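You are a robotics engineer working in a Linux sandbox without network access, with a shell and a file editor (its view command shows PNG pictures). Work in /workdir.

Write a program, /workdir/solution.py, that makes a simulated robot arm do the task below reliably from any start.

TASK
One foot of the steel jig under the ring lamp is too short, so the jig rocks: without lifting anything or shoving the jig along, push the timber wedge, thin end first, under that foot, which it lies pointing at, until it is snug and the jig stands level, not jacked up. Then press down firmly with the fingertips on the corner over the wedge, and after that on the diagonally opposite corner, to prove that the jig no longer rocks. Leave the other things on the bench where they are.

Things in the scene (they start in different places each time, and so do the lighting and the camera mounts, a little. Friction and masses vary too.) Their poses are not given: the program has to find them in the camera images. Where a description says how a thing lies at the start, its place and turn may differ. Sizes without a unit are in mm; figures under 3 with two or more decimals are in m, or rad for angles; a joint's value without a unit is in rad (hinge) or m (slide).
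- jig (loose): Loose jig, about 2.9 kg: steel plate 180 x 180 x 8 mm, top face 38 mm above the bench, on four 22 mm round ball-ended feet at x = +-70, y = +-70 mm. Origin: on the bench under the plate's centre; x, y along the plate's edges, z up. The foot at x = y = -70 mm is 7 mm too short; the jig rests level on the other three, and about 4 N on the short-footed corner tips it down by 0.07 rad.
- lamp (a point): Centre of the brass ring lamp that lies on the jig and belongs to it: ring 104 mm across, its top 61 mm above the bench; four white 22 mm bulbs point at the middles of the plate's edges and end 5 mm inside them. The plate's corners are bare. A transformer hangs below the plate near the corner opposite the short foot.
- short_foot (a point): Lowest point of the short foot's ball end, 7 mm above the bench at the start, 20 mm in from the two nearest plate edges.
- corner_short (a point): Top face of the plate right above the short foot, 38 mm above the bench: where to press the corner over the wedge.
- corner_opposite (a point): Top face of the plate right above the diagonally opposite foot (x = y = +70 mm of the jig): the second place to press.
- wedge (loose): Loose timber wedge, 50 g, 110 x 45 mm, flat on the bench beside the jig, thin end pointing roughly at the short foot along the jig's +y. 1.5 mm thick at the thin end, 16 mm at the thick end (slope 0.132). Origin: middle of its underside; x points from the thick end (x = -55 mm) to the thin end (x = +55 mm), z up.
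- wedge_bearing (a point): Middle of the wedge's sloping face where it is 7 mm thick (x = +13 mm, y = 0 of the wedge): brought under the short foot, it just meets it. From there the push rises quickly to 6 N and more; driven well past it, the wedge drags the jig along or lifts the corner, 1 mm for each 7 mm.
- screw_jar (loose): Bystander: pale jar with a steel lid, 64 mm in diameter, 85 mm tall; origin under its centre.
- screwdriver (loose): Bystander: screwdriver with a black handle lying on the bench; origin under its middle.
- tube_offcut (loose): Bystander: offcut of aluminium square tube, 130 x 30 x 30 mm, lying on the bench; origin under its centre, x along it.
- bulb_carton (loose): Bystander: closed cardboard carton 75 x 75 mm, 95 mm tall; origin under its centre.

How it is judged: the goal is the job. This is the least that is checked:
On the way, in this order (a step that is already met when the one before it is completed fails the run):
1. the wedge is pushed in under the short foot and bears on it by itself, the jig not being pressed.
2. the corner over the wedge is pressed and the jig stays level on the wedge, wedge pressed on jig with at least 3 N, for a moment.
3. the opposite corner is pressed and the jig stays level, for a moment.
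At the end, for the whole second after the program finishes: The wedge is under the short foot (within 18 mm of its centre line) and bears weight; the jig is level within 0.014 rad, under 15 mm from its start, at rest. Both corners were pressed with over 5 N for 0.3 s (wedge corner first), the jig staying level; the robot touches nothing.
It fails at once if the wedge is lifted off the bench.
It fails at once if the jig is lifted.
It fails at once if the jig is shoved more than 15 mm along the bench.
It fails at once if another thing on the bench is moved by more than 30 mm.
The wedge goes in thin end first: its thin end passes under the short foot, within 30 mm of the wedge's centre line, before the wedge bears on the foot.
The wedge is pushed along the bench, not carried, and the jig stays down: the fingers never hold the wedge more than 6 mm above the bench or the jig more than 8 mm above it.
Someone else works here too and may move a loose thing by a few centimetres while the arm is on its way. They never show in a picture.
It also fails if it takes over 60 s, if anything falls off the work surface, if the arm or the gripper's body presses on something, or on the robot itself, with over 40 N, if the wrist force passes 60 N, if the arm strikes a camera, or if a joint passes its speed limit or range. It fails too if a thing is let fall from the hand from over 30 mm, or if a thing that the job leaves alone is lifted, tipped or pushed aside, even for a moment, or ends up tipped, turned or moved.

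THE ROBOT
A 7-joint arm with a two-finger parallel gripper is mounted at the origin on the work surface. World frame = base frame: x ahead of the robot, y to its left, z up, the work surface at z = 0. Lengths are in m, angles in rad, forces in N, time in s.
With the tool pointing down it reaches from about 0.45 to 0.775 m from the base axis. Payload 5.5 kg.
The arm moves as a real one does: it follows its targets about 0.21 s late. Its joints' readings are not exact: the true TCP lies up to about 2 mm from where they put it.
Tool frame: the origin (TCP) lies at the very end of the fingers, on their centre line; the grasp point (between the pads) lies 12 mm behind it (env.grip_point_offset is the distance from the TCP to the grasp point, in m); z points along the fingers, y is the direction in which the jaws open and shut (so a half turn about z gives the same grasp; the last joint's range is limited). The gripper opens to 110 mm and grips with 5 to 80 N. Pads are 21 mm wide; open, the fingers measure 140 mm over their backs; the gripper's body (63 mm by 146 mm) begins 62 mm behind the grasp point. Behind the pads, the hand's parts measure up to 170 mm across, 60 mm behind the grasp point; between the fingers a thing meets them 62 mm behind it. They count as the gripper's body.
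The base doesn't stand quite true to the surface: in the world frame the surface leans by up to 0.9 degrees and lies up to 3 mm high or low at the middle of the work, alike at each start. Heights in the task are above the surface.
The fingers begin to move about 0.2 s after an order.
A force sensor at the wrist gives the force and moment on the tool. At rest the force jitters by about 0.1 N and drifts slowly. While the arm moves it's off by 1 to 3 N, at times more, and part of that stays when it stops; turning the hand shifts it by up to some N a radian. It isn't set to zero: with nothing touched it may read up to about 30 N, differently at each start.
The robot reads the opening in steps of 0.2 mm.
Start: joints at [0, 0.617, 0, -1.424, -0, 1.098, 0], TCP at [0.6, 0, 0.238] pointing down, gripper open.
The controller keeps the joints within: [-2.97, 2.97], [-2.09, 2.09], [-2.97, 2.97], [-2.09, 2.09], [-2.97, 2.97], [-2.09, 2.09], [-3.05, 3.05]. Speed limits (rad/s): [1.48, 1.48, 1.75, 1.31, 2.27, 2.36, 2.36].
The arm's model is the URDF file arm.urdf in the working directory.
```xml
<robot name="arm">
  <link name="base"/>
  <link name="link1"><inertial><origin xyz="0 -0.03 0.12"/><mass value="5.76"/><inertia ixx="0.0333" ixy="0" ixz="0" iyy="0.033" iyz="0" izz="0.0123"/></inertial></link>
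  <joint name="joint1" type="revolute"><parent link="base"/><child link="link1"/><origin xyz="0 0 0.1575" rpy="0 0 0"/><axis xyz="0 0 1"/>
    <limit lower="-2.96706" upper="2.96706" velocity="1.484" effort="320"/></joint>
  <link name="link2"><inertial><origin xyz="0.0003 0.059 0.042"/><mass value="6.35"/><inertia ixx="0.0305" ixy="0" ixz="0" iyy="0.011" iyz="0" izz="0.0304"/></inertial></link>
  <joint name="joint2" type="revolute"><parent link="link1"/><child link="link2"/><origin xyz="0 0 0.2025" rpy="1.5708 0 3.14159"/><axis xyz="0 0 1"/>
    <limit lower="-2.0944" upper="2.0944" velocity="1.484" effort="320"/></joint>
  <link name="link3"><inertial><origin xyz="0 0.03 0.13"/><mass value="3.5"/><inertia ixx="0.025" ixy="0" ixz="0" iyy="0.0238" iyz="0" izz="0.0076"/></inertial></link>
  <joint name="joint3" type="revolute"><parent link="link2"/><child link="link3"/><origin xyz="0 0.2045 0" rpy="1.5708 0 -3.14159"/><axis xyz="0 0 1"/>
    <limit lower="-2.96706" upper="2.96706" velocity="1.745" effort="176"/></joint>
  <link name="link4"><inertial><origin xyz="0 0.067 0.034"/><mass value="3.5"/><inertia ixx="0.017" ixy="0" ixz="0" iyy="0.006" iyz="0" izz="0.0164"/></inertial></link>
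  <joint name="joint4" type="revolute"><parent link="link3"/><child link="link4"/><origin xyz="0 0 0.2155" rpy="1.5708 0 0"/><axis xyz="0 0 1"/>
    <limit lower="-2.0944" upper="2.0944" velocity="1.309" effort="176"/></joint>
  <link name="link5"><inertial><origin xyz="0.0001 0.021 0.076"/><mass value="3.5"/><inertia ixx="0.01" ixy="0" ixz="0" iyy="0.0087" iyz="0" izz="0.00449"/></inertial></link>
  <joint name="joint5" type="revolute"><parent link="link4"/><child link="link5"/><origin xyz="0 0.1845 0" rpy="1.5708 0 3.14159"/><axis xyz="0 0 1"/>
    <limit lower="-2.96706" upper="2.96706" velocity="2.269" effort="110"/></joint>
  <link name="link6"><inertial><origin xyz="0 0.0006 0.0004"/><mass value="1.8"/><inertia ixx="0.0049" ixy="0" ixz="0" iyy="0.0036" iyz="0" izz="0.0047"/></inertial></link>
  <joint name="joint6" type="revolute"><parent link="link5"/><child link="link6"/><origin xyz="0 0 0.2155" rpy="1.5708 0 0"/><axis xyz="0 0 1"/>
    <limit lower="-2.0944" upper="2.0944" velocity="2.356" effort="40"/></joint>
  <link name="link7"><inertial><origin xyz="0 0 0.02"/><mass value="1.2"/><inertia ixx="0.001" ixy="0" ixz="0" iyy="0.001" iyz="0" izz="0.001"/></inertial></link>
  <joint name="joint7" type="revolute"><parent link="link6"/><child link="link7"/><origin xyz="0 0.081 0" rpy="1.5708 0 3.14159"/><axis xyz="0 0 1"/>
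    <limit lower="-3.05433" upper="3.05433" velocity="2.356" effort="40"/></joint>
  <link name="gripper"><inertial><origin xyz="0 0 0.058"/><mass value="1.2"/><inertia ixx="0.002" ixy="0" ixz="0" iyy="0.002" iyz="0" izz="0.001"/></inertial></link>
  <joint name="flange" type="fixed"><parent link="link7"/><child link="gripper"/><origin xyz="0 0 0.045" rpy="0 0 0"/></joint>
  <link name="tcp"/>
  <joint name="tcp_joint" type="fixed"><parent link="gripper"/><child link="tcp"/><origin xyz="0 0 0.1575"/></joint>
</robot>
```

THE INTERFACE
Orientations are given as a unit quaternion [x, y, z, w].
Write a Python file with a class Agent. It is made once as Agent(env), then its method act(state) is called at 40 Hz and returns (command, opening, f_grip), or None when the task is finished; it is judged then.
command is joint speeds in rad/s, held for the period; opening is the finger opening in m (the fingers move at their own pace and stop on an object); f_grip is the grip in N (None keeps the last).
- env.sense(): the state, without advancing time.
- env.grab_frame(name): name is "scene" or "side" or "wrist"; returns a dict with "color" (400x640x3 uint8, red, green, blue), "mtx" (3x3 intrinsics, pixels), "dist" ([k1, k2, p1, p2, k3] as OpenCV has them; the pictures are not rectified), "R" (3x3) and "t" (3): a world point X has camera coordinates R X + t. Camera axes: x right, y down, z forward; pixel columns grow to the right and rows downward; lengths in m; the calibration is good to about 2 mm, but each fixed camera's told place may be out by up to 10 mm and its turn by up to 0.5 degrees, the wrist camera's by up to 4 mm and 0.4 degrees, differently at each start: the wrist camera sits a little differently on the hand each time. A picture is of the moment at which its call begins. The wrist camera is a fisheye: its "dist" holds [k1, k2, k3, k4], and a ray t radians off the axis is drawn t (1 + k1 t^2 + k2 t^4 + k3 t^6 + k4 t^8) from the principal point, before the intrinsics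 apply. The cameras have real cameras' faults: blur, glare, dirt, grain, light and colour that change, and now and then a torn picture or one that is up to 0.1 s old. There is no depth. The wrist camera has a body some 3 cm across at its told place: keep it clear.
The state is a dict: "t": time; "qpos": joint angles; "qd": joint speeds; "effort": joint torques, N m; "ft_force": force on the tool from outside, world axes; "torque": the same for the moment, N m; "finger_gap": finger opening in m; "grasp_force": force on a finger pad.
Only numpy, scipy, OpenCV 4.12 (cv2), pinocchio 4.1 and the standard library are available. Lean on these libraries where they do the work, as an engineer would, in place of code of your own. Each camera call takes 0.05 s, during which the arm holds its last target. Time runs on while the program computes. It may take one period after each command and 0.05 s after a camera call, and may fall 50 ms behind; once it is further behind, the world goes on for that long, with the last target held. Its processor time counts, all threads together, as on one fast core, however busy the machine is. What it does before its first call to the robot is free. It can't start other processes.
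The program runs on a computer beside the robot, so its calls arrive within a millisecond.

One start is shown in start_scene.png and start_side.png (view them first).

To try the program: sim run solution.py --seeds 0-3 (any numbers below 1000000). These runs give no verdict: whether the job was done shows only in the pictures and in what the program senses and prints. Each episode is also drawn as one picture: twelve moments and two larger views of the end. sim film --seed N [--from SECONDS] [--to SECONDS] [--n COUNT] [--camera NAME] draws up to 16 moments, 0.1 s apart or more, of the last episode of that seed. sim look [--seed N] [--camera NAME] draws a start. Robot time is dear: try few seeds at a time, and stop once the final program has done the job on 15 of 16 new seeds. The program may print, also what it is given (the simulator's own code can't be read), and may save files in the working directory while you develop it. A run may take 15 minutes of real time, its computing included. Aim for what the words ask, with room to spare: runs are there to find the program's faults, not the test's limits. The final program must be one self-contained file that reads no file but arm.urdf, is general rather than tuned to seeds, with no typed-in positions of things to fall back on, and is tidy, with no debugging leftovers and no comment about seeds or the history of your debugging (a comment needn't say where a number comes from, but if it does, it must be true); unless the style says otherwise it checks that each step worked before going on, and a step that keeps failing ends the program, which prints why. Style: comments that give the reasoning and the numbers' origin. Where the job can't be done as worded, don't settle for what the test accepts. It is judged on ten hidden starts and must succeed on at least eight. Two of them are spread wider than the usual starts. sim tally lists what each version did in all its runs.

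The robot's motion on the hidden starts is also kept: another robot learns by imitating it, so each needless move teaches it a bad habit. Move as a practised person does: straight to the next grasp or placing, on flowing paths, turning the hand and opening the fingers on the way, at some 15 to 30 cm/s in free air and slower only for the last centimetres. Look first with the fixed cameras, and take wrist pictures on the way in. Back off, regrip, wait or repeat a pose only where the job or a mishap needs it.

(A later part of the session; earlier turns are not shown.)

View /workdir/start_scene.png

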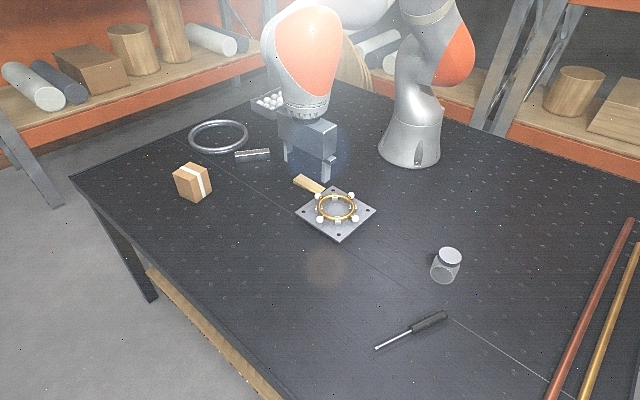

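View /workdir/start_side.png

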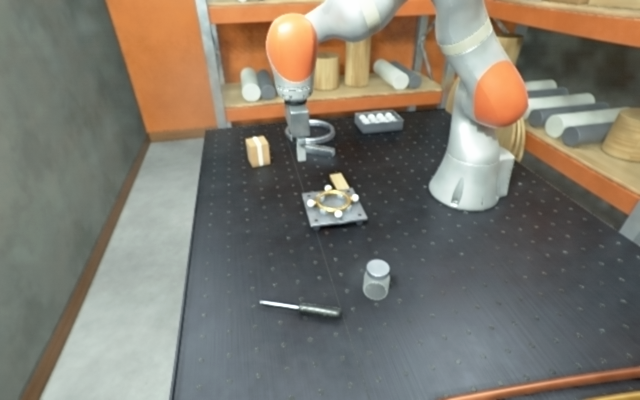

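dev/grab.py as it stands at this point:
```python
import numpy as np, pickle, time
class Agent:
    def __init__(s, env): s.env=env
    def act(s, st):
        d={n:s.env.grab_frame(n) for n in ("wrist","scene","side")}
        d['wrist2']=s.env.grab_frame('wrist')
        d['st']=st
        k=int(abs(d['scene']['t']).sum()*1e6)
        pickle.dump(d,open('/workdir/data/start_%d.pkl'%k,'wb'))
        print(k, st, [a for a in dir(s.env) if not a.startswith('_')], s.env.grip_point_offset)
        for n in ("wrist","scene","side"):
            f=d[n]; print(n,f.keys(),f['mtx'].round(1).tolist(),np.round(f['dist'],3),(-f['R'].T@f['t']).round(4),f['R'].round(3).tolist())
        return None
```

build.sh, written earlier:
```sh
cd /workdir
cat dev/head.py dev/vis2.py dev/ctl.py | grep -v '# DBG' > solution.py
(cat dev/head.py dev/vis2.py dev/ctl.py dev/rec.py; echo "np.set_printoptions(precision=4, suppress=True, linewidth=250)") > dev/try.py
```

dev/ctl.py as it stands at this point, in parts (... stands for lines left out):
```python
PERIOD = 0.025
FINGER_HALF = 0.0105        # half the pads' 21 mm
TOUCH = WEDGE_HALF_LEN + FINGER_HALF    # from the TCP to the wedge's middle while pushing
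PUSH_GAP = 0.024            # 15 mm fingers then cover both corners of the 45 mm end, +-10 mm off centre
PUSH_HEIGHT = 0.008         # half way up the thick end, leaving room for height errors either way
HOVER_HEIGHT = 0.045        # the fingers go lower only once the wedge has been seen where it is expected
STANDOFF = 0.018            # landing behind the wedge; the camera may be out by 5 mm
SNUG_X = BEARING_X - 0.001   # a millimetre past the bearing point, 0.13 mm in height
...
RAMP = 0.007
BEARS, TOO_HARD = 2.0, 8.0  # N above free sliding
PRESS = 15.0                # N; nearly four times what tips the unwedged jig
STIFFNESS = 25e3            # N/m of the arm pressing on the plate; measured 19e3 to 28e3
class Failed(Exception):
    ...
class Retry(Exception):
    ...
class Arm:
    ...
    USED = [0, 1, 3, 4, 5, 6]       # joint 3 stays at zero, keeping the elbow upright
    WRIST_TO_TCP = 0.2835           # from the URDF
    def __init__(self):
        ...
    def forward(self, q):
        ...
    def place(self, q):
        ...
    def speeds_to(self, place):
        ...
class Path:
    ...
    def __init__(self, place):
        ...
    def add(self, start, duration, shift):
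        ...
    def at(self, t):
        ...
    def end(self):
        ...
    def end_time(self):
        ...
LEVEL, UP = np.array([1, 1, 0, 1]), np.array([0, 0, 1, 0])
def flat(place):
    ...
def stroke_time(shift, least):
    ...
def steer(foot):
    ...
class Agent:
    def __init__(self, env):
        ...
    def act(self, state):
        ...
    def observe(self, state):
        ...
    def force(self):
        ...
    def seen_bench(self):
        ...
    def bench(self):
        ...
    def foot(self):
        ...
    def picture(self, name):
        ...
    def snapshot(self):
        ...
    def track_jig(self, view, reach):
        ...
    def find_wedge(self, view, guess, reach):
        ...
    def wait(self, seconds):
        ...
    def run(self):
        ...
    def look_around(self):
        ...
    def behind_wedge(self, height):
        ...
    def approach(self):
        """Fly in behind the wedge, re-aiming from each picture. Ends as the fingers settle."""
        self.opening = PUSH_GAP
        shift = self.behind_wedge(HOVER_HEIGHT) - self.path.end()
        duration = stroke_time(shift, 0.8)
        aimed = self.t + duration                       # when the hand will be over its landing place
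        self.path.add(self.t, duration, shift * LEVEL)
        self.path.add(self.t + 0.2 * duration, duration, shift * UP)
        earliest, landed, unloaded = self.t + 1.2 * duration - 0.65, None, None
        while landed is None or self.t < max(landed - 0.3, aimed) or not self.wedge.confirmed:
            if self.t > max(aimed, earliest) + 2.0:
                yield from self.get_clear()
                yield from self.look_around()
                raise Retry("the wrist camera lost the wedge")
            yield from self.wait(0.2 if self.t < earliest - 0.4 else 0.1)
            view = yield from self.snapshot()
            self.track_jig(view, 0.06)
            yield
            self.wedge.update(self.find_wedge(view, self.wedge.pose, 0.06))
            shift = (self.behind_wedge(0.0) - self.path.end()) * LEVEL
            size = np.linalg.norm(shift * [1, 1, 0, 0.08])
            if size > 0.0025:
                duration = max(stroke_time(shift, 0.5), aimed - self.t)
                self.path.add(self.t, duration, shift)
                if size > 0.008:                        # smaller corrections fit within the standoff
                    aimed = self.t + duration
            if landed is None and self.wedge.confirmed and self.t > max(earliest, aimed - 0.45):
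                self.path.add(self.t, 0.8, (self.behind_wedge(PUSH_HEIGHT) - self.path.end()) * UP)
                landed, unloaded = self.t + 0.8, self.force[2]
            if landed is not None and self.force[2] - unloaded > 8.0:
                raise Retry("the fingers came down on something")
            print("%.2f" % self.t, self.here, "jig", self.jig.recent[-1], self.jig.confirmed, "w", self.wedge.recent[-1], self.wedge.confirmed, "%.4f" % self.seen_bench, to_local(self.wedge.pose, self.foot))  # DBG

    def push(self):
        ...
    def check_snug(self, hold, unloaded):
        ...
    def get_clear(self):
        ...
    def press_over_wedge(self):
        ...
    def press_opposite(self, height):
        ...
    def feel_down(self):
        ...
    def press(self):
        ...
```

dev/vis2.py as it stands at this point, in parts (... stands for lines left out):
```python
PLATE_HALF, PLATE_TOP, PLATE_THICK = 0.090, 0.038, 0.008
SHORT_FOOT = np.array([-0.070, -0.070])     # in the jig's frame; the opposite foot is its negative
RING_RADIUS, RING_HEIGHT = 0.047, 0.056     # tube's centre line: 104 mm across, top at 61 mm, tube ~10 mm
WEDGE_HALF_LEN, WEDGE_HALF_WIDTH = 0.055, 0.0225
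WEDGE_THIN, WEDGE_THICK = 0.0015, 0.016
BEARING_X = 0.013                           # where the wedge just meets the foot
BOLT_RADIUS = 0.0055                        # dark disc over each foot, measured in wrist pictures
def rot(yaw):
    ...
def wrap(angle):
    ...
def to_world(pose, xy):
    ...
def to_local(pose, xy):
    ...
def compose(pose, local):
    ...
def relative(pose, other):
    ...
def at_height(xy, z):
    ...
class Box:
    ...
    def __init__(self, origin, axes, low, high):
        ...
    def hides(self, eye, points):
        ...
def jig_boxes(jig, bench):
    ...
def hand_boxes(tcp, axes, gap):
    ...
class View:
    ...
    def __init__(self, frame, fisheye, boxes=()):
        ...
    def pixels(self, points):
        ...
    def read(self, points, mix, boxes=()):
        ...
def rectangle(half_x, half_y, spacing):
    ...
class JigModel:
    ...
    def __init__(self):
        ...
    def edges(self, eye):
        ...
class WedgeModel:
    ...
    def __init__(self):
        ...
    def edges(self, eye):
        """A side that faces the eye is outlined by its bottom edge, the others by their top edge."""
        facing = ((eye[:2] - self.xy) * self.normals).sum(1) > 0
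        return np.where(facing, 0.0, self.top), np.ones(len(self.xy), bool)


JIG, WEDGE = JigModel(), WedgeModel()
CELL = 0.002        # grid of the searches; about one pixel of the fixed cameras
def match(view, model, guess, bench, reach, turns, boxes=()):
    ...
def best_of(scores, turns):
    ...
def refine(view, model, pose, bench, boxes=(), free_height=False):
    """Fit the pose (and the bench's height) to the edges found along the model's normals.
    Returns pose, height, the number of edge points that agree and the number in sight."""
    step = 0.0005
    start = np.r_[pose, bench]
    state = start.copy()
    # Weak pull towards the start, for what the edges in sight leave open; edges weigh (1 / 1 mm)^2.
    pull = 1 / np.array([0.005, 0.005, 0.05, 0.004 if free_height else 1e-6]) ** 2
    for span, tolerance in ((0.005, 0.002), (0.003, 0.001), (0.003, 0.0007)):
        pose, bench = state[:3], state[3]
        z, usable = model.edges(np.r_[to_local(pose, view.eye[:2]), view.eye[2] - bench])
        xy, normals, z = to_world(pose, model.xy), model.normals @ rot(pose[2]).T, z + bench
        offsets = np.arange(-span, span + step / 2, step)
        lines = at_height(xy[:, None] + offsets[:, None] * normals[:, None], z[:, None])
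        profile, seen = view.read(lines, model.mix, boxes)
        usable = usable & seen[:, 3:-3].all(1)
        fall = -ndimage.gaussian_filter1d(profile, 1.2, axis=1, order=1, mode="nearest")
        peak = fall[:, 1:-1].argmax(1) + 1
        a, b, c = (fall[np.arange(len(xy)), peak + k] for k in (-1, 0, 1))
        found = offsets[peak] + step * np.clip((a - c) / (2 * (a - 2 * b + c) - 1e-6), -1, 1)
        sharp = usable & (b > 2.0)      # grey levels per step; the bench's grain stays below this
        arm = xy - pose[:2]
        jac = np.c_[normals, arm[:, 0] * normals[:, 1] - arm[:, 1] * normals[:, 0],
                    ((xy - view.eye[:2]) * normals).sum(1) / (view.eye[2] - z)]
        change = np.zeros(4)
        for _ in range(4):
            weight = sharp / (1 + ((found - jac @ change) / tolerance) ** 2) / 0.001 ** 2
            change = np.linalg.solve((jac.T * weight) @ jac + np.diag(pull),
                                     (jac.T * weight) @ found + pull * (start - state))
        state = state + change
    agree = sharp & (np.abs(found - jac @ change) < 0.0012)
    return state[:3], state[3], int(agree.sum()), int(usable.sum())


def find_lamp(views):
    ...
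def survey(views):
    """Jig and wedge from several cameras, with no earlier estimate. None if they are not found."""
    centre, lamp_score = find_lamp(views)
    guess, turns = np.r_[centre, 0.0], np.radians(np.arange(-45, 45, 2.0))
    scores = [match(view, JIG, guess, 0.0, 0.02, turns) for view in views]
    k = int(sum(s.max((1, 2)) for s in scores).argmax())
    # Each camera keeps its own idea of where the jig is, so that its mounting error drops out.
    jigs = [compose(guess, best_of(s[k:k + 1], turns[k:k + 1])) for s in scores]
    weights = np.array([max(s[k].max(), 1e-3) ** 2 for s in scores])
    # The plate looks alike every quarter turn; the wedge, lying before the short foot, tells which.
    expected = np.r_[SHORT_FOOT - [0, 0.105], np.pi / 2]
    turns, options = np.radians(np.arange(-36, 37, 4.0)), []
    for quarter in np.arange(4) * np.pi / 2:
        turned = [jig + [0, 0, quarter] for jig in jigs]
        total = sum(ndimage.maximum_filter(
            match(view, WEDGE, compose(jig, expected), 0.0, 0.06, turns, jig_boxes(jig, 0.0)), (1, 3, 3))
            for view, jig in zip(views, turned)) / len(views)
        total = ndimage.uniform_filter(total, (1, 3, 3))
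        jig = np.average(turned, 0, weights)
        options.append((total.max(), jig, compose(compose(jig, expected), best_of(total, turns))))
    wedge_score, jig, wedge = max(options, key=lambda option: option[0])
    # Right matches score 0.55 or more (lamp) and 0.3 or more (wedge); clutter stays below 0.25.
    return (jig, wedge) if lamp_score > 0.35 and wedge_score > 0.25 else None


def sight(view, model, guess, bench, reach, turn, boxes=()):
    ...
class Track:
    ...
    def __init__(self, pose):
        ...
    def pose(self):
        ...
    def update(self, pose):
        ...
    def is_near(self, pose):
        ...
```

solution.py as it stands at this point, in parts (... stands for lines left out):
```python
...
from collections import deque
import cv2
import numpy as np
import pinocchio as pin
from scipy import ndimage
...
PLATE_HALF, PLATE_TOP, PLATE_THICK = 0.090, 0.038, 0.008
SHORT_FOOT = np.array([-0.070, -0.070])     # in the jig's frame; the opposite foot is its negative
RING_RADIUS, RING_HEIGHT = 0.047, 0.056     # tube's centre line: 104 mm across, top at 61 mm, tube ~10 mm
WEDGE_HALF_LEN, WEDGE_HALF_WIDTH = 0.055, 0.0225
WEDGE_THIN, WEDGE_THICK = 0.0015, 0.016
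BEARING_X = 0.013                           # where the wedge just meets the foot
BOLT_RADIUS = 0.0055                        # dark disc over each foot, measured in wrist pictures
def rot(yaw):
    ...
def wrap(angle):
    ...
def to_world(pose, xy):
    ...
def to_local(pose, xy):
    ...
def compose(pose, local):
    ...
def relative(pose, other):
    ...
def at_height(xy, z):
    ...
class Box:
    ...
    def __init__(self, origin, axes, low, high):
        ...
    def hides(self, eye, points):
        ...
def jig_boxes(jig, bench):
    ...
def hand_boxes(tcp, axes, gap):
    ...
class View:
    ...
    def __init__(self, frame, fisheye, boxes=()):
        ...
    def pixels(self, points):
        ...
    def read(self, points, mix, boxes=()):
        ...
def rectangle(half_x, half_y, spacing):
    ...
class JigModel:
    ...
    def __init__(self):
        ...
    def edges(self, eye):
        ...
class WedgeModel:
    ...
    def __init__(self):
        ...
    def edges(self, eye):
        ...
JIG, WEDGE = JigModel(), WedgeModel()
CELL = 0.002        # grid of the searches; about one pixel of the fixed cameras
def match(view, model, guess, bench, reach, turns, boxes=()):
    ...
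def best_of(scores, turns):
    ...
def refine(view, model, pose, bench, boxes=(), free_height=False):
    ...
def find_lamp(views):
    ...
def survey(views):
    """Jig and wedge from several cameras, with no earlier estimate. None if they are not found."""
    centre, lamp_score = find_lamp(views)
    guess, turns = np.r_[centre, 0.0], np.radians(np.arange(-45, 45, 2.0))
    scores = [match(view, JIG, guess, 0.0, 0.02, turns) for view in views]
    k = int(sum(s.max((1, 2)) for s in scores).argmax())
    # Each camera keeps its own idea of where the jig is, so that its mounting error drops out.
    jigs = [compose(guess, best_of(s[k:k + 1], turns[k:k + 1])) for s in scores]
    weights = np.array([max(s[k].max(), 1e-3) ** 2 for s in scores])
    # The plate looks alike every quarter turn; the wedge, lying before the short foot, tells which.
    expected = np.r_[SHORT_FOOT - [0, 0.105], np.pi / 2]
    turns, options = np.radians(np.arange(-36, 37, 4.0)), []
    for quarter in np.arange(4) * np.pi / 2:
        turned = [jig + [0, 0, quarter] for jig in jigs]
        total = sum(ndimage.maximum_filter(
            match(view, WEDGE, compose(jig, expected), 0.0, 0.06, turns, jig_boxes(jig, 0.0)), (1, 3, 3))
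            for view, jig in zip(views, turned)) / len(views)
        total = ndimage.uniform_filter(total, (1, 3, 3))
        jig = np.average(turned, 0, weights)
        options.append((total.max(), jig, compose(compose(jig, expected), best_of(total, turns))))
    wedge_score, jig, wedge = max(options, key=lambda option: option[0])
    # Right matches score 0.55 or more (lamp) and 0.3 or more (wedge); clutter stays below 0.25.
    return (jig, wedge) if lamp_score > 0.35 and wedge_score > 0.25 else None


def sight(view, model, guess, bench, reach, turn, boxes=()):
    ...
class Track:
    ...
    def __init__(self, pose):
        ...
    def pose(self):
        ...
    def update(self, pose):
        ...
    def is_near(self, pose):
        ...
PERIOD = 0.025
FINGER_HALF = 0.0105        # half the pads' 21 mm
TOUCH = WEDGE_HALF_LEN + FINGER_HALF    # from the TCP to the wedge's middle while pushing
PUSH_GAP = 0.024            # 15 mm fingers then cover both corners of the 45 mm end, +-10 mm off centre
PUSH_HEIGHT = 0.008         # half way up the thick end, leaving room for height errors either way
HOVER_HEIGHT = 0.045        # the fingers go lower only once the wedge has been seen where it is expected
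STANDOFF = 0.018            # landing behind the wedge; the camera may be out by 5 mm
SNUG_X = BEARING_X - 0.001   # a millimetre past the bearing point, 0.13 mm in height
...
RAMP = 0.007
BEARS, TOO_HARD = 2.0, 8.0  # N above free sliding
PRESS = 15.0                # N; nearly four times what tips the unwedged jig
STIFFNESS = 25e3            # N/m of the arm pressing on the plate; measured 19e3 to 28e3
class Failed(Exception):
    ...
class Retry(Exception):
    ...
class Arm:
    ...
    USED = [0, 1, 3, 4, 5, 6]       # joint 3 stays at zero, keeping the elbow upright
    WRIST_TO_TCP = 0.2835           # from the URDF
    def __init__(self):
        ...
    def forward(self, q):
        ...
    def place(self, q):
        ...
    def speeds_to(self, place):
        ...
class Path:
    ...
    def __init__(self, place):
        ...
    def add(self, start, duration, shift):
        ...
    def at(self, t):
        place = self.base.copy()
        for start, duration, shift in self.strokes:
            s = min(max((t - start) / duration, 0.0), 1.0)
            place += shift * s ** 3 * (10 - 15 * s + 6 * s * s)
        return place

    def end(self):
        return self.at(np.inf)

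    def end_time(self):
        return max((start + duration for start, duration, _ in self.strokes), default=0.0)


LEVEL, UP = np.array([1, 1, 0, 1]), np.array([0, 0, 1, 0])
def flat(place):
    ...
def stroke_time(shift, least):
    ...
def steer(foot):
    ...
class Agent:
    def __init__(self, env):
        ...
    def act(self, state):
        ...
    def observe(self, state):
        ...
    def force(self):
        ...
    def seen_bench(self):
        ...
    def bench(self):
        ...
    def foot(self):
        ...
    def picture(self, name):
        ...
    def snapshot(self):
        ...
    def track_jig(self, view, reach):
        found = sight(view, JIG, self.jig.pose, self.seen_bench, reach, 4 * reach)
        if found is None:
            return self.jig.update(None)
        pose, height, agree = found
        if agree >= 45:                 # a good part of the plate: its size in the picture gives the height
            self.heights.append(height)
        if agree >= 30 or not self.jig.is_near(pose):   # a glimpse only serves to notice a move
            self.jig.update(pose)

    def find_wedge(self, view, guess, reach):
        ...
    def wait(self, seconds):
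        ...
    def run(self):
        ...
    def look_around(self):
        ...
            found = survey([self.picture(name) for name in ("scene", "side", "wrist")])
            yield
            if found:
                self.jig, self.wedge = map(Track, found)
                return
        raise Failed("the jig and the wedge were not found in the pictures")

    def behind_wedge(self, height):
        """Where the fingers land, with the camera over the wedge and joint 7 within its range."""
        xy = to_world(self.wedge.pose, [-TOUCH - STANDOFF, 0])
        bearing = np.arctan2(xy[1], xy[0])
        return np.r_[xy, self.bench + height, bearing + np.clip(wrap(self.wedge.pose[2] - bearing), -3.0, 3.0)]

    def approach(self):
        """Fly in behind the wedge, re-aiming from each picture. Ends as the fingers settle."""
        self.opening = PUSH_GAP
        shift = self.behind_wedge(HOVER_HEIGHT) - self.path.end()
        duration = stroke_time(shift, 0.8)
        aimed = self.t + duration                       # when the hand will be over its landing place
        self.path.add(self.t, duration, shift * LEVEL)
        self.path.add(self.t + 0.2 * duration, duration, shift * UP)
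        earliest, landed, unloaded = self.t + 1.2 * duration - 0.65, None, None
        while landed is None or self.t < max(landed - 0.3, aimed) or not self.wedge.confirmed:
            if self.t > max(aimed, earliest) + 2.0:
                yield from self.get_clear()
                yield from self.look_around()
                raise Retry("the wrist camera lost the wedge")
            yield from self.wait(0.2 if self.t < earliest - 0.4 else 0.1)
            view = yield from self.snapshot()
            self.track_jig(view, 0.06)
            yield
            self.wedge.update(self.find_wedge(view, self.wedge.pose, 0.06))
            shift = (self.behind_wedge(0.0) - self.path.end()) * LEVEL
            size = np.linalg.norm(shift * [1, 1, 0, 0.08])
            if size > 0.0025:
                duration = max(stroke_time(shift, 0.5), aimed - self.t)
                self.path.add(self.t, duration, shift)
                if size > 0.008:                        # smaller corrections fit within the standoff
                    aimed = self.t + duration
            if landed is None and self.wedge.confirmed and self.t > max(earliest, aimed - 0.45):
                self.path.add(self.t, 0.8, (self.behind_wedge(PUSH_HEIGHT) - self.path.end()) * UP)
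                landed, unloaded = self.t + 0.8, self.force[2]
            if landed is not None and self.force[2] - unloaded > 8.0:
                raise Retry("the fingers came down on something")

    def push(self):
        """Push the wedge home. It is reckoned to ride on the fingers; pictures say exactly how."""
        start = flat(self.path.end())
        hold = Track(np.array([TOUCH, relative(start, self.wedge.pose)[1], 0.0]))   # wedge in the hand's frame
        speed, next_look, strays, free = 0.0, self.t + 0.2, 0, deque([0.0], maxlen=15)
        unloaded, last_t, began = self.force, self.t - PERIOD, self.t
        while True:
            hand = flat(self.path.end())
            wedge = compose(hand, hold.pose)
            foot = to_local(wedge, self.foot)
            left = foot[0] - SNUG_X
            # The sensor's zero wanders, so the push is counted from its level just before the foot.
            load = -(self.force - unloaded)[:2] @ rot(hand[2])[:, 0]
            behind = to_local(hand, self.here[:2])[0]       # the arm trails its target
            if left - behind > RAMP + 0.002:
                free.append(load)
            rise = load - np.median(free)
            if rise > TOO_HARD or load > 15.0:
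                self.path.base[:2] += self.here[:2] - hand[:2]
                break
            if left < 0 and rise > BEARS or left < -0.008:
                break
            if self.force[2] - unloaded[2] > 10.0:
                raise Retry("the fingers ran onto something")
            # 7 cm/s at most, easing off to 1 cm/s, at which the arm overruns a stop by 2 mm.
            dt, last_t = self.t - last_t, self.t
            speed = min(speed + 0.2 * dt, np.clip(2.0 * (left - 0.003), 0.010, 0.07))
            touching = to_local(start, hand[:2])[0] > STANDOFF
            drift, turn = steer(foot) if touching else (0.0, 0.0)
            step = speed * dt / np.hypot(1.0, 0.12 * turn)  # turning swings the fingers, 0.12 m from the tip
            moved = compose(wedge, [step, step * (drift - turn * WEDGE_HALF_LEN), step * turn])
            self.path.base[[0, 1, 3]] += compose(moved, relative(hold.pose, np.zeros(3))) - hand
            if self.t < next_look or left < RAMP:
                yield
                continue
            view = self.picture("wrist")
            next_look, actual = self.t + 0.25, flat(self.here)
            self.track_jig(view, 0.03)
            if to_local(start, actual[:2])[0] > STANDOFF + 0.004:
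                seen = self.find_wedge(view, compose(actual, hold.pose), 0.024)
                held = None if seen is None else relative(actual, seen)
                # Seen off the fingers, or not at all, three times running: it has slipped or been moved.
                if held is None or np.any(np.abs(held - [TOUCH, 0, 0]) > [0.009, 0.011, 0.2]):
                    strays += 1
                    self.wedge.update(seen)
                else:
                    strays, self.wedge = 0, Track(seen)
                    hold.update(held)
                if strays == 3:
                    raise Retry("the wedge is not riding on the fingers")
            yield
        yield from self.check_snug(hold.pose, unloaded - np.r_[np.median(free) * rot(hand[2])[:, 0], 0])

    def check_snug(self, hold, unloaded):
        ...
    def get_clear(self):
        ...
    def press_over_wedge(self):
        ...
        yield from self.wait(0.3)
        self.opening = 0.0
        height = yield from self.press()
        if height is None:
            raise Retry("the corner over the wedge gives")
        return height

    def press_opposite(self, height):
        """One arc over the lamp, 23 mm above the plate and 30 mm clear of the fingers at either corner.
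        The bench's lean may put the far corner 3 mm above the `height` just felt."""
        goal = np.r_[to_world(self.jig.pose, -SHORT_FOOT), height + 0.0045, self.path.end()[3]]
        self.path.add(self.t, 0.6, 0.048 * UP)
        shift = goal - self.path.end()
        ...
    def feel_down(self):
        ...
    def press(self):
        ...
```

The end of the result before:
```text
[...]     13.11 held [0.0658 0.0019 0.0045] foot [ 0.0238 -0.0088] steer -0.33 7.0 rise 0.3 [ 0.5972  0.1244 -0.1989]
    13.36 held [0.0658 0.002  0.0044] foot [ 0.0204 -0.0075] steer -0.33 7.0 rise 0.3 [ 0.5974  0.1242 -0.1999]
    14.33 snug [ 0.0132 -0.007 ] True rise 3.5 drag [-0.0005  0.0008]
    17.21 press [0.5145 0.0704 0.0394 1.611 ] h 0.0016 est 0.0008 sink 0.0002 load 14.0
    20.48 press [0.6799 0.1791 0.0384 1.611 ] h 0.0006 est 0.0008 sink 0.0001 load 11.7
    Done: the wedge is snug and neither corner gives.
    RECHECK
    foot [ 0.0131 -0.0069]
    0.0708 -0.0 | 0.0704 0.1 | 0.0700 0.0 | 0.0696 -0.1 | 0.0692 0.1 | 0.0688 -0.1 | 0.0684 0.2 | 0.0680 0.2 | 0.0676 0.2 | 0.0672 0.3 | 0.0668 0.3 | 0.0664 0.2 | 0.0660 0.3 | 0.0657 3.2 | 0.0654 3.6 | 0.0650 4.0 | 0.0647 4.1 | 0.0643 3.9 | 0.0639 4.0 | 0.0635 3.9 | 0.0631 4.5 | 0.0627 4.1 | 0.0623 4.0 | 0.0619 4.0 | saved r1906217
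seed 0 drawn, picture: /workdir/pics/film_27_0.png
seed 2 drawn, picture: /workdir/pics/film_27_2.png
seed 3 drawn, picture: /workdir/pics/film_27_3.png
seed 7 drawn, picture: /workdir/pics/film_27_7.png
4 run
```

```bash
cd /workdir; python - <<'E'
s=open('dev/ctl.py').read()
s=s.replace('''    def end(self):
        return self.at(np.inf)
''','''    def level_off(self, t, height):
        """Drop all vertical motion and hold `height` from now on."""
        for _, _, shift in self.strokes:
            shift[2] = 0.0
        self.base[2] = height

    def end(self):
        return self.at(np.inf)
'''.replace("self, t, height","self, height"))
a=s.index("        earliest, landed, unloaded ="); b=s.index('            print("%.2f" % self.t, self.here, "jig"')
s=s[:a]+'''        earliest = self.t + 1.2 * duration - 0.65       # for the last stroke down to blend with this one
        landed, misses, deadline = None, 0, earliest + 4.0
        while landed is None or self.t < max(landed - 0.3, aimed) or not self.wedge.confirmed:
            if self.t > deadline:
                yield from self.get_clear()
                yield from self.look_around()
                raise Retry("the wrist camera lost the wedge")
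            yield from self.wait(0.2 if self.t < earliest - 0.4 else 0.075)
            view = yield from self.snapshot()
            seen = self.find_wedge(view, self.wedge.pose, 0.06)
            self.wedge.update(seen)
            misses = misses + 1 if seen is None else 0
            # The arm is too stiff and slow to be saved by force if it comes down on the wedge, so
            # the descent stops at the first picture that shows the wedge near the landing place.
            in_the_way = seen is not None and to_local(seen, self.path.end()[:2])[0] > -TOUCH - 0.006
            if landed is not None and (in_the_way or misses >= 2) and self.here[2] > WEDGE_THICK:
                self.path.level_off(max(self.path.at(self.t)[2], 0.035))
                landed = None
            yield
            self.track_jig(view, 0.06)
            shift = (self.behind_wedge(0.0) - self.path.end()) * LEVEL
            size = np.linalg.norm(shift * [1, 1, 0, 0.08])      # a turn counts as the wedge's tip moves
            if size > 0.0025:
                duration = max(stroke_time(shift, 0.5), aimed - self.t)
                self.path.add(self.t, duration, shift)
                if size > 0.008:                        # smaller corrections fit within the standoff
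                    aimed = self.t + duration
            if landed is None and self.wedge.confirmed and self.t > max(earliest, aimed - 0.4):
                self.path.add(self.t, 0.8, (self.behind_wedge(PUSH_HEIGHT) - self.path.end()) * UP)
                landed = self.t + 0.8
'''+s[b:]
s=s.replace('''        if agree >= 30 or not self.jig.is_near(pose):   # a glimpse only serves to notice a move
            self.jig.update(pose)
''','''        glimpse = agree < 30            # enough to notice a move, but less exact than the earlier views
        self.jig.update(self.jig.pose if glimpse and self.jig.is_near(pose) else pose)
''')
s=s.replace("unloaded, last_t, began = self.force, self.t - PERIOD, self.t","unloaded, last_t = self.force, self.t - PERIOD")
open('dev/ctl.py','w').write(s)
E
sh dev/build.sh
sed -i "s/^        print(k.*//; s/^        for n in (\"wrist\",\"scene\",\"side\"):$//; s/^            f=d.*//" dev/grab.py; sim run dev/grab.py --seeds 100-123 | tail -1
cat > dev/t2.py <<'E'
import sys,pickle,glob; sys.path.insert(0,'.')
src=open('solution.py').read().replace("    # Right matches score","    print('%.2f'%lamp_score,np.round(sorted(o[0] for o in options),2),jig,relative(jig,wedge),end=' ')\n    # Right matches score")
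exec(src)
np.set_printoptions(precision=3,suppress=True,linewidth=200)
for f in sorted(glob.glob('data/s*.pkl')):
    d=pickle.load(open(f,'rb'))
    hb=hand_boxes(np.array([.6,0,.238]),np.diag([-1.,1,-1]),.11)
    vs=[View(d[c],c=='wrist',hb) for c in ('scene','side','wrist')]
    r=survey(vs)
    if r:
        j=sight(vs[2],JIG,r[0],0,.06,.24); w=sight(vs[2],WEDGE,r[1],0,.06,.48,jig_boxes(r[0],0))
        print(j and j[2], w and (w[2],relative(r[1],w[0])),f[5:])
    else: print('NONE',f)
E
OMP_NUM_THREADS=1 python dev/t2.py
```

```bash
cd /workdir; cat > dev/t3.py <<'E'
import sys,pickle,glob; sys.path.insert(0,'.')
from solution import *
from collections import Counter
arm=Arm(); rng=np.random.default_rng(0); C=Counter()
for f in sorted(glob.glob('data/r*.pkl')):
    if any(k in f for k in('1928854','1962632','1906217')): continue
    fr=pickle.load(open(f,'rb'))['frames']; vs=[]
    for n,st,im in fr:
        h=arm.forward(st['qpos']); vs.append((h.translation[2],View(im,n=='wrist',[] if h.translation[2]<.025 else hand_boxes(h.translation,h.rotation,st['finger_gap']))))
    jig,w=survey([v for _,v in vs[:3]])[:2]
    for z,v in vs[3:]:
        if z<.012: break
        for name,m,g,turn in (('jig',JIG,jig,.24),('wedge',WEDGE,w,.48)):
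            for _ in range(3):
                a=rng.uniform(0,6.3); r=sight(v,m,g+[.045*np.cos(a),.045*np.sin(a),rng.uniform(-.2,.2)],0,.06,turn,jig_boxes(jig,0) if m is WEDGE else ())
                C[name,'high' if z>.11 else 'mid' if z>.05 else 'low','none' if r is None else 'ok' if np.hypot(*(r[0]-g)[:2])<.018 else 'WRONG']+=1
for k in sorted(C): print(k,C[k])
E
sleep 5; OMP_NUM_THREADS=1 python dev/t3.py
```

```text
24 run
0.66 [0.07 0.09 0.1  0.63] [0.548 0.071 0.227] [-0.066 -0.157  1.501] 109 (53, array([-0.009,  0.009, -0.085])) s0.pkl
0.62 [0.08 0.13 0.15 0.64] [ 0.617  0.085 -0.157] [-0.064 -0.155  1.641] 90 (60, array([ 0.   , -0.005, -0.015])) s1.pkl
0.61 [0.09 0.14 0.23 0.34] [ 0.492 -0.036 -0.017] [-0.08  -0.161  1.431] 45 None s10.pkl
0.64 [0.05 0.08 0.14 0.72] [0.533 0.124 0.192] [-0.074 -0.173  1.641] 86 (49, array([-0.002,  0.002, -0.048])) s11.pkl
0.67 [0.06 0.11 0.2  0.77] [0.484 0.245 0.716] [-0.076 -0.163  1.501] 54 (70, array([0.003, 0.001, 0.044])) s2.pkl
0.61 [0.08 0.1  0.11 0.72] [ 0.621 -0.001 -0.157] [-0.076 -0.169  1.501] 115 (68, array([0.002, 0.001, 0.003])) s3.pkl
0.62 [0.08 0.08 0.12 0.57] [ 0.574  0.004 -0.192] [-0.07  -0.169  1.501] 118 (40, array([ 0.005, -0.004, -0.052])) s4.pkl
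0.61 [0.1  0.11 0.12 0.54] [ 0.601  0.037 -0.227] [-0.08  -0.169  1.501] 115 (40, array([ 0.005, -0.001, -0.088])) s5.pkl
0.60 [0.06 0.08 0.13 0.58] [ 0.573  0.068 -0.017] [-0.062 -0.163  1.501] 111 (52, array([ 0.001,  0.003, -0.019])) s6.pkl
0.63 [0.1  0.15 0.15 0.71] [ 0.598  0.125 -0.192] [-0.078 -0.157  1.641] 109 (78, array([ 0.003, -0.004, -0.001])) s7.pkl
0.62 [0.08 0.1  0.23 0.69] [0.616 0.041 0.576] [-0.066 -0.155  1.71 ] 115 (67, array([-0.007,  0.004, -0.039])) s8.pkl
0.59 [0.05 0.13 0.16 0.51] [0.588 0.121 0.436] [-0.07  -0.165  1.501] 95 (72, array([ 0.005, -0.007,  0.015])) s9.pkl
0.67 [0.08 0.08 0.11 0.62] [ 0.566  0.08  -0.157] [-0.07  -0.169  1.571] 107 (55, array([-0.   , -0.008, -0.027])) start_1891330.pkl
0.63 [0.07 0.08 0.15 0.7 ] [0.664 0.036 0.367] [-0.08  -0.159  1.501] 117 (78, array([ 0.003, -0.007,  0.01 ])) start_1893650.pkl
0.54 [0.1  0.1  0.21 0.64] [0.499 0.148 0.192] [-0.078 -0.155  1.641] 56 (60, array([ 0.004, -0.001, -0.008])) start_1903642.pkl
0.63 [0.09 0.09 0.1  0.54] [ 0.575 -0.006 -0.192] [-0.06  -0.165  1.71 ] 115 (50, array([ 0.003,  0.002, -0.078])) start_1906221.pkl
0.64 [0.09 0.14 0.16 0.73] [0.498 0.017 0.506] [-0.068 -0.173  1.571] 81 (55, array([ 0.003, -0.003,  0.032])) start_1907341.pkl
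0.62 [0.09 0.1  0.14 0.78] [0.592 0.039 0.262] [-0.08  -0.175  1.641] 112 (75, array([ 0.001, -0.006,  0.015])) start_1909841.pkl
0.63 [0.07 0.09 0.14 0.74] [0.63  0.085 0.087] [-0.072 -0.175  1.641] 112 (60, array([ 0.002, -0.005,  0.03 ])) start_1910174.pkl
0.59 [0.06 0.07 0.13 0.55] [ 0.578 -0.007 -0.192] [-0.066 -0.163  1.431] 112 (32, array([ 0.005, -0.   ,  0.031])) start_1913486.pkl
0.65 [0.07 0.09 0.12 0.45] [ 0.485 -0.001  0.227] [-0.07  -0.159  1.571] 40 (29, array([-0.008, -0.001, -0.012])) start_1917558.pkl
0.63 [0.06 0.15 0.17 0.79] [0.488 0.238 0.855] [-0.072 -0.161  1.571] 62 (67, array([-0.004, -0.008,  0.005])) start_1920124.pkl
0.63 [0.07 0.07 0.15 0.66] [0.624 0.051 0.192] [-0.072 -0.155  1.501] 116 (62, array([ 0.002, -0.005, -0.001])) start_1921076.pkl
0.54 [0.04 0.11 0.15 0.66] [0.526 0.132 0.087] [-0.068 -0.175  1.431] 84 (42, array([-0.002, -0.005,  0.025])) start_1922992.pkl
0.61 [0.06 0.09 0.19 0.78] [0.531 0.174 0.367] [-0.076 -0.171  1.571] 70 (78, array([ 0.001, -0.011,  0.003])) start_1923444.pkl
0.67 [0.06 0.08 0.25 0.77] [0.515 0.122 0.367] [-0.082 -0.171  1.571] 66 (75, array([ 0.008, -0.005, -0.031])) start_1923761.pkl
0.39 [0.1  0.11 0.19 0.37] [ 0.505 -0.083 -0.017] [-0.07  -0.179  1.571] None None start_1927954.pkl
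0.61 [0.08 0.11 0.18 0.75] [ 0.499 -0.028  0.471] [-0.062 -0.175  1.501] 64 (69, array([ 0.005, -0.007,  0.001])) start_1932893.pkl
0.64 [0.09 0.12 0.15 0.63] [0.557 0.076 0.087] [-0.072 -0.165  1.571] 103 (42, array([ 0.006, -0.004, -0.057])) start_1935071.pkl
0.58 [0.06 0.11 0.2  0.5 ] [0.582 0.048 0.576] [-0.08  -0.153  1.501] 114 (60, array([ 0.004, -0.003,  0.031])) start_1935257.pkl
0.64 [0.08 0.11 0.15 0.8 ] [0.456 0.084 0.855] [-0.072 -0.159  1.571] 39 (78, array([-0.005, -0.006, -0.014])) start_1939559.pkl
0.63 [0.07 0.12 0.13 0.42] [0.468 0.009 0.541] [-0.068 -0.177  1.641] 71 (30, array([ 0.003, -0.002, -0.016])) start_1943787.pkl
0.54 [0.13 0.13 0.15 0.52] [ 0.595  0.095 -0.157] [-0.072 -0.171  1.501] 115 None start_1955668.pkl
0.58 [0.09 0.16 0.17 0.47] [0.566 0.049 0.017] [-0.078 -0.157  1.501] 113 (45, array([ 0.001, -0.001, -0.022])) start_1969996.pkl
0.65 [0.08 0.12 0.13 0.74] [ 0.621 -0.023  0.157] [-0.074 -0.175  1.641] 117 (59, array([ 0.002, -0.   ,  0.042])) start_1976115.pkl
0.63 [0.07 0.17 0.18 0.75] [ 0.556  0.154 -0.017] [-0.078 -0.167  1.501] 95 (75, array([ 0.008, -0.001,  0.022])) start_1983432.pkl
```

```text
('jig', 'high', 'none') 4
('jig', 'high', 'ok') 155
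('jig', 'low', 'none') 9
('jig', 'low', 'ok') 39
('jig', 'mid', 'ok') 69
('wedge', 'high', 'ok') 159
('wedge', 'low', 'ok') 48
('wedge', 'mid', 'ok') 69
```

```bash
cd /workdir; python - <<'E'
import pickle,cv2,numpy as np
rows=[np.hstack([pickle.load(open(f'data/start_{k}.pkl','rb'))[c]['color'][...,::-1] for c in('scene','side','wrist')]) for k in (1927954,1955668,1939559,1917558)]
cv2.imwrite('pics/a.png',np.vstack(rows))
E
ls -tr data/start_* | cat -n | grep -E '1927954|1955668|1939559|1917558|1920124'
```

View /workdir/pics/a.png

```text
    10	data/start_1955668.pkl
    15	data/start_1939559.pkl
    17	data/start_1920124.pkl
    21	data/start_1917558.pkl
    22	data/start_1927954.pkl
```

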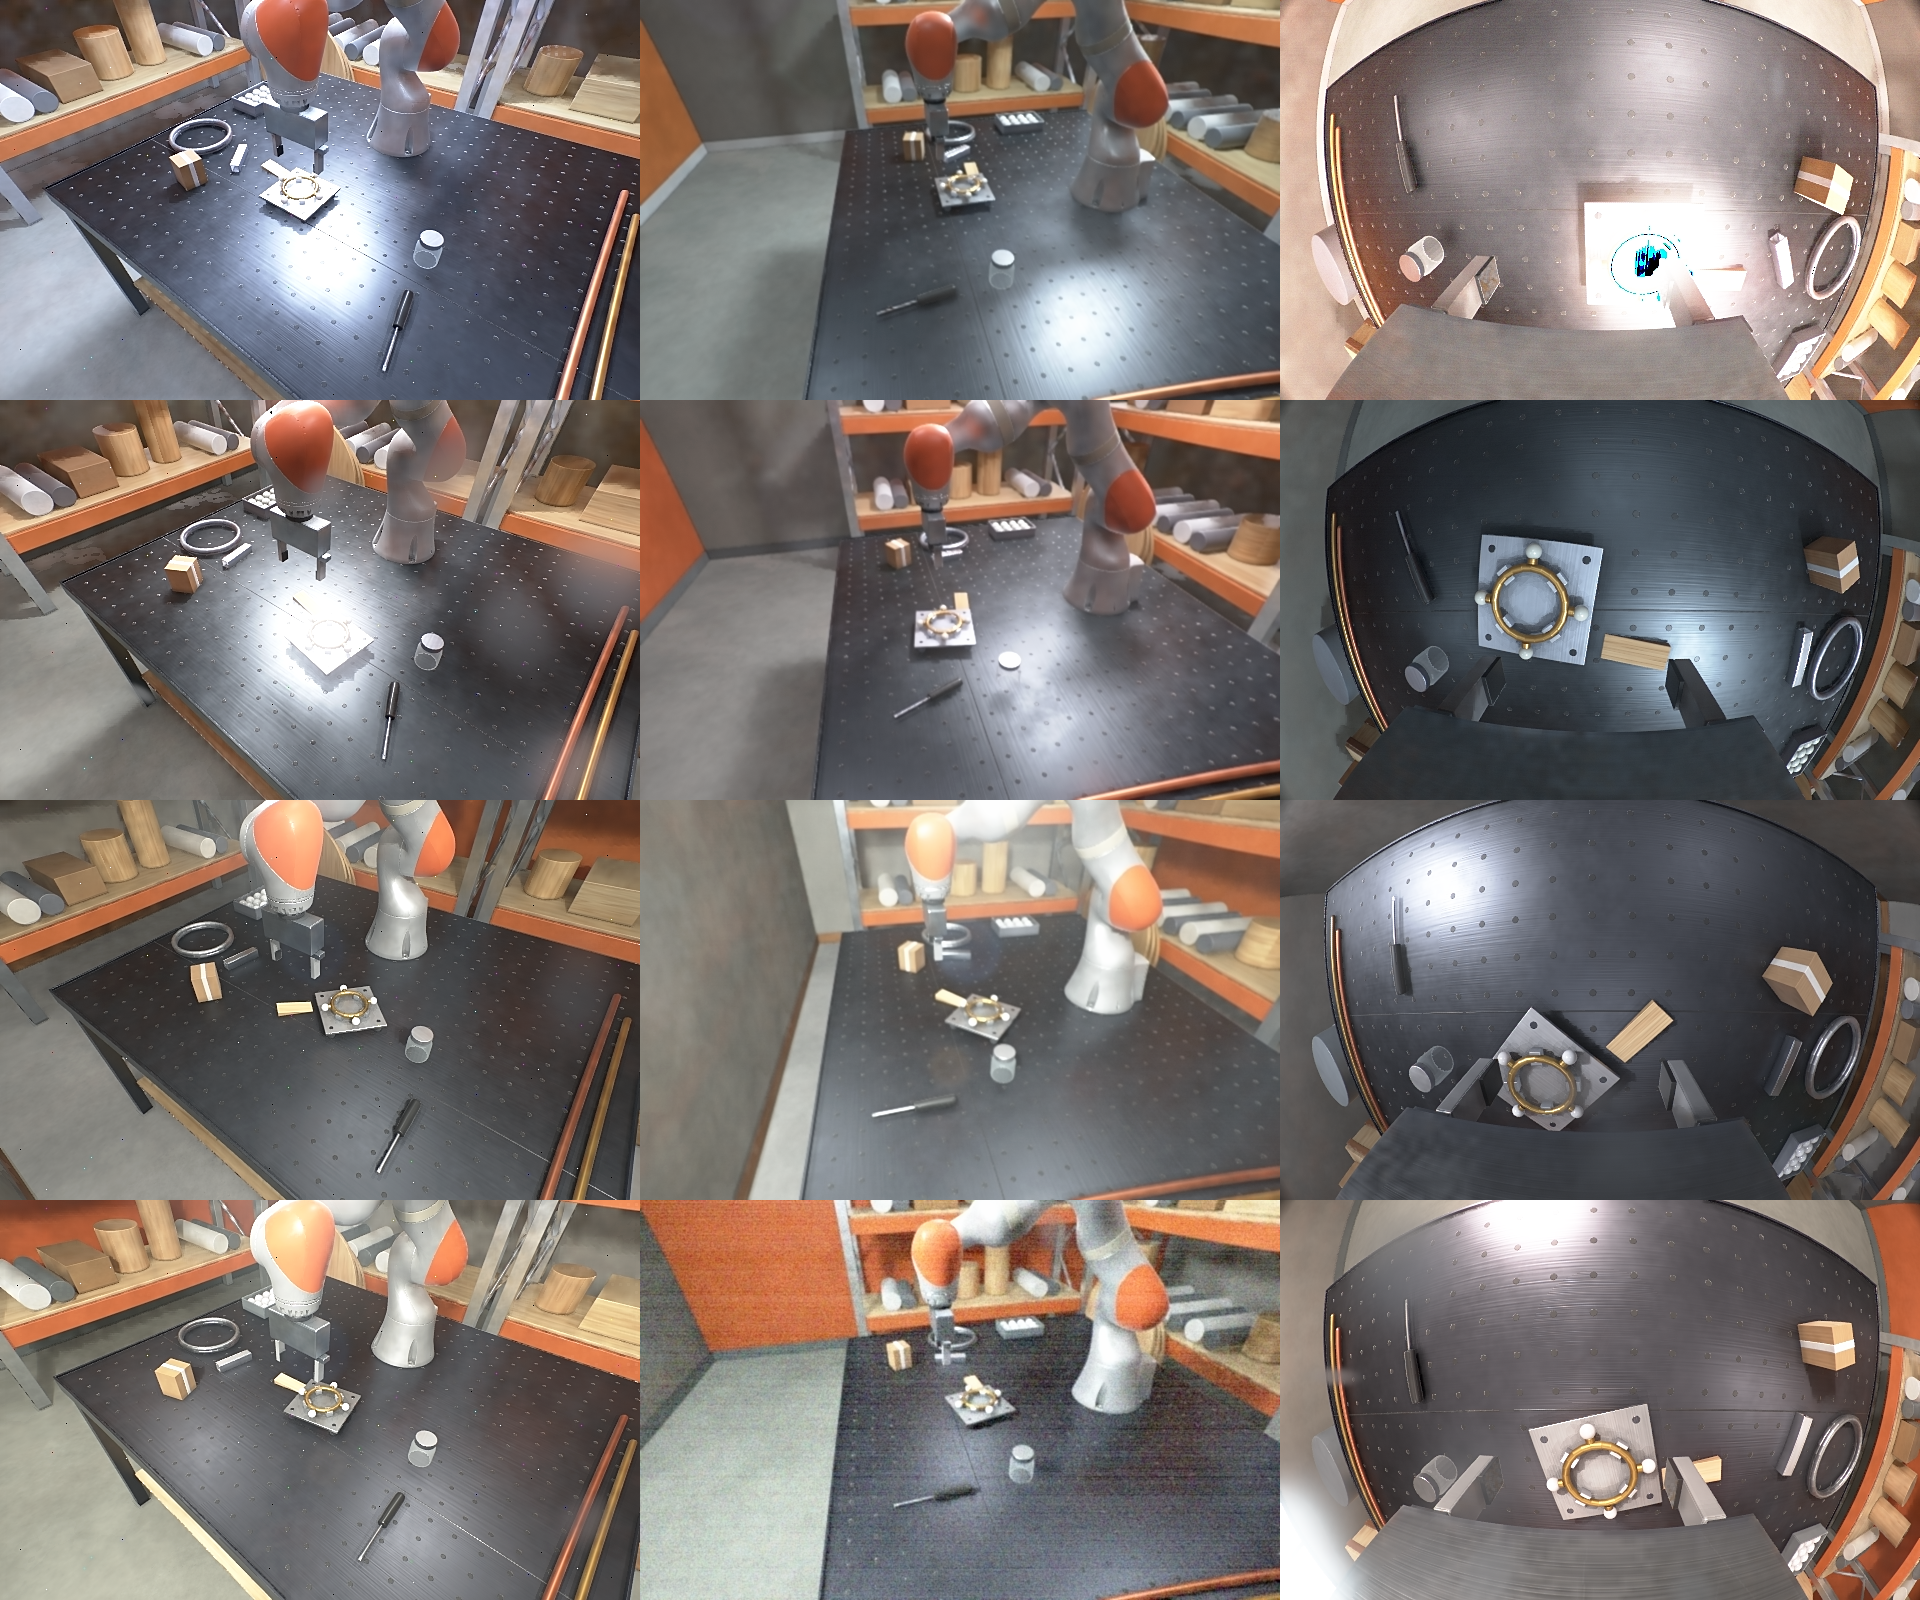

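```bash
cd /workdir; python - <<'E'
s=open('dev/vis2.py').read()
s=s.replace('''        """A side that faces the eye is outlined by its bottom edge, the others by their top edge."""
        facing = ((eye[:2] - self.xy) * self.normals).sum(1) > 0
        return np.where(facing, 0.0, self.top), np.ones(len(self.xy), bool)
''','''        """A side that faces the eye is outlined by its bottom edge, the others by their top edge;
        but in shade it looks like bench, so where it shows over 2 mm wide it is ambiguous."""
        side = ((eye[:2] - self.xy) * self.normals).sum(1) / (eye[2] - self.top) * self.top
        return np.where(side > 0, 0.0, self.top), side < 0.002
''')
s=s.replace('''    # Right matches score 0.55 or more (lamp) and 0.3 or more (wedge); clutter stays below 0.25.
    return (jig, wedge) if lamp_score > 0.35 and wedge_score > 0.25 else None
''','''    return jig, wedge, min(lamp_score, wedge_score)
''').replace("with no earlier estimate. None if they are not found.","with no earlier estimate, and the poorer match's score.")
open('dev/vis2.py','w').write(s)
s=open('dev/ctl.py').read()
s=s.replace('''        for _ in range(4):
            found = survey([self.picture(name) for name in ("scene", "side", "wrist")])
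            yield
            if found:
                self.jig, self.wedge = map(Track, found)
                return
''','''        # True matches score about 0.6, or 0.35 with one camera blinded; clutter up to 0.25. If fresh
        # pictures are no better, a weak match will do, as it is checked before the fingers go down.
        for needed in (0.3, 0.25, 0.15):
            jig, wedge, score = survey([self.picture(name) for name in ("scene", "side", "wrist")])
            yield
            if score > needed:
                self.jig, self.wedge = Track(jig), Track(wedge)
                return
            yield from self.wait(0.3)
''')
open('dev/ctl.py','w').write(s)
E
sh dev/build.sh
for s in 108 109 110 113 114 115 116 117 119 120 121 122 123; do p=$(sim look --seed $s | cut -d' ' -f2); python - $s $p <<'E'
import sys,pickle,glob,cv2,numpy as np
g=lambda im:(lambda a:(a-a.mean())/a.std())(cv2.Laplacian(cv2.GaussianBlur(im.mean(2),(0,0),2),-1))
a=g(cv2.imread(sys.argv[2])); print(sys.argv[1],max(((a*g(pickle.load(open(f,'rb'))['scene']['color'])).mean().round(2),f) for f in glob.glob('data/start_*')))
E
done
```

```text
108 (np.float64(1.0), 'data/start_1909841.pkl')
109 (np.float64(0.99), 'data/start_1955668.pkl')
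110 (np.float64(1.0), 'data/start_1903642.pkl')
113 (np.float64(0.99), 'data/start_1921076.pkl')
114 (np.float64(0.98), 'data/start_1939559.pkl')
115 (np.float64(0.98), 'data/start_1923761.pkl')
116 (np.float64(0.98), 'data/start_1920124.pkl')
117 (np.float64(0.97), 'data/start_1891330.pkl')
119 (np.float64(0.96), 'data/start_1922992.pkl')
120 (np.float64(1.0), 'data/start_1927954.pkl')
121 (np.float64(0.99), 'data/start_1917558.pkl')
122 (np.float64(0.94), 'data/start_1913486.pkl')
123 (np.float64(1.0), 'data/start_1893650.pkl')
```

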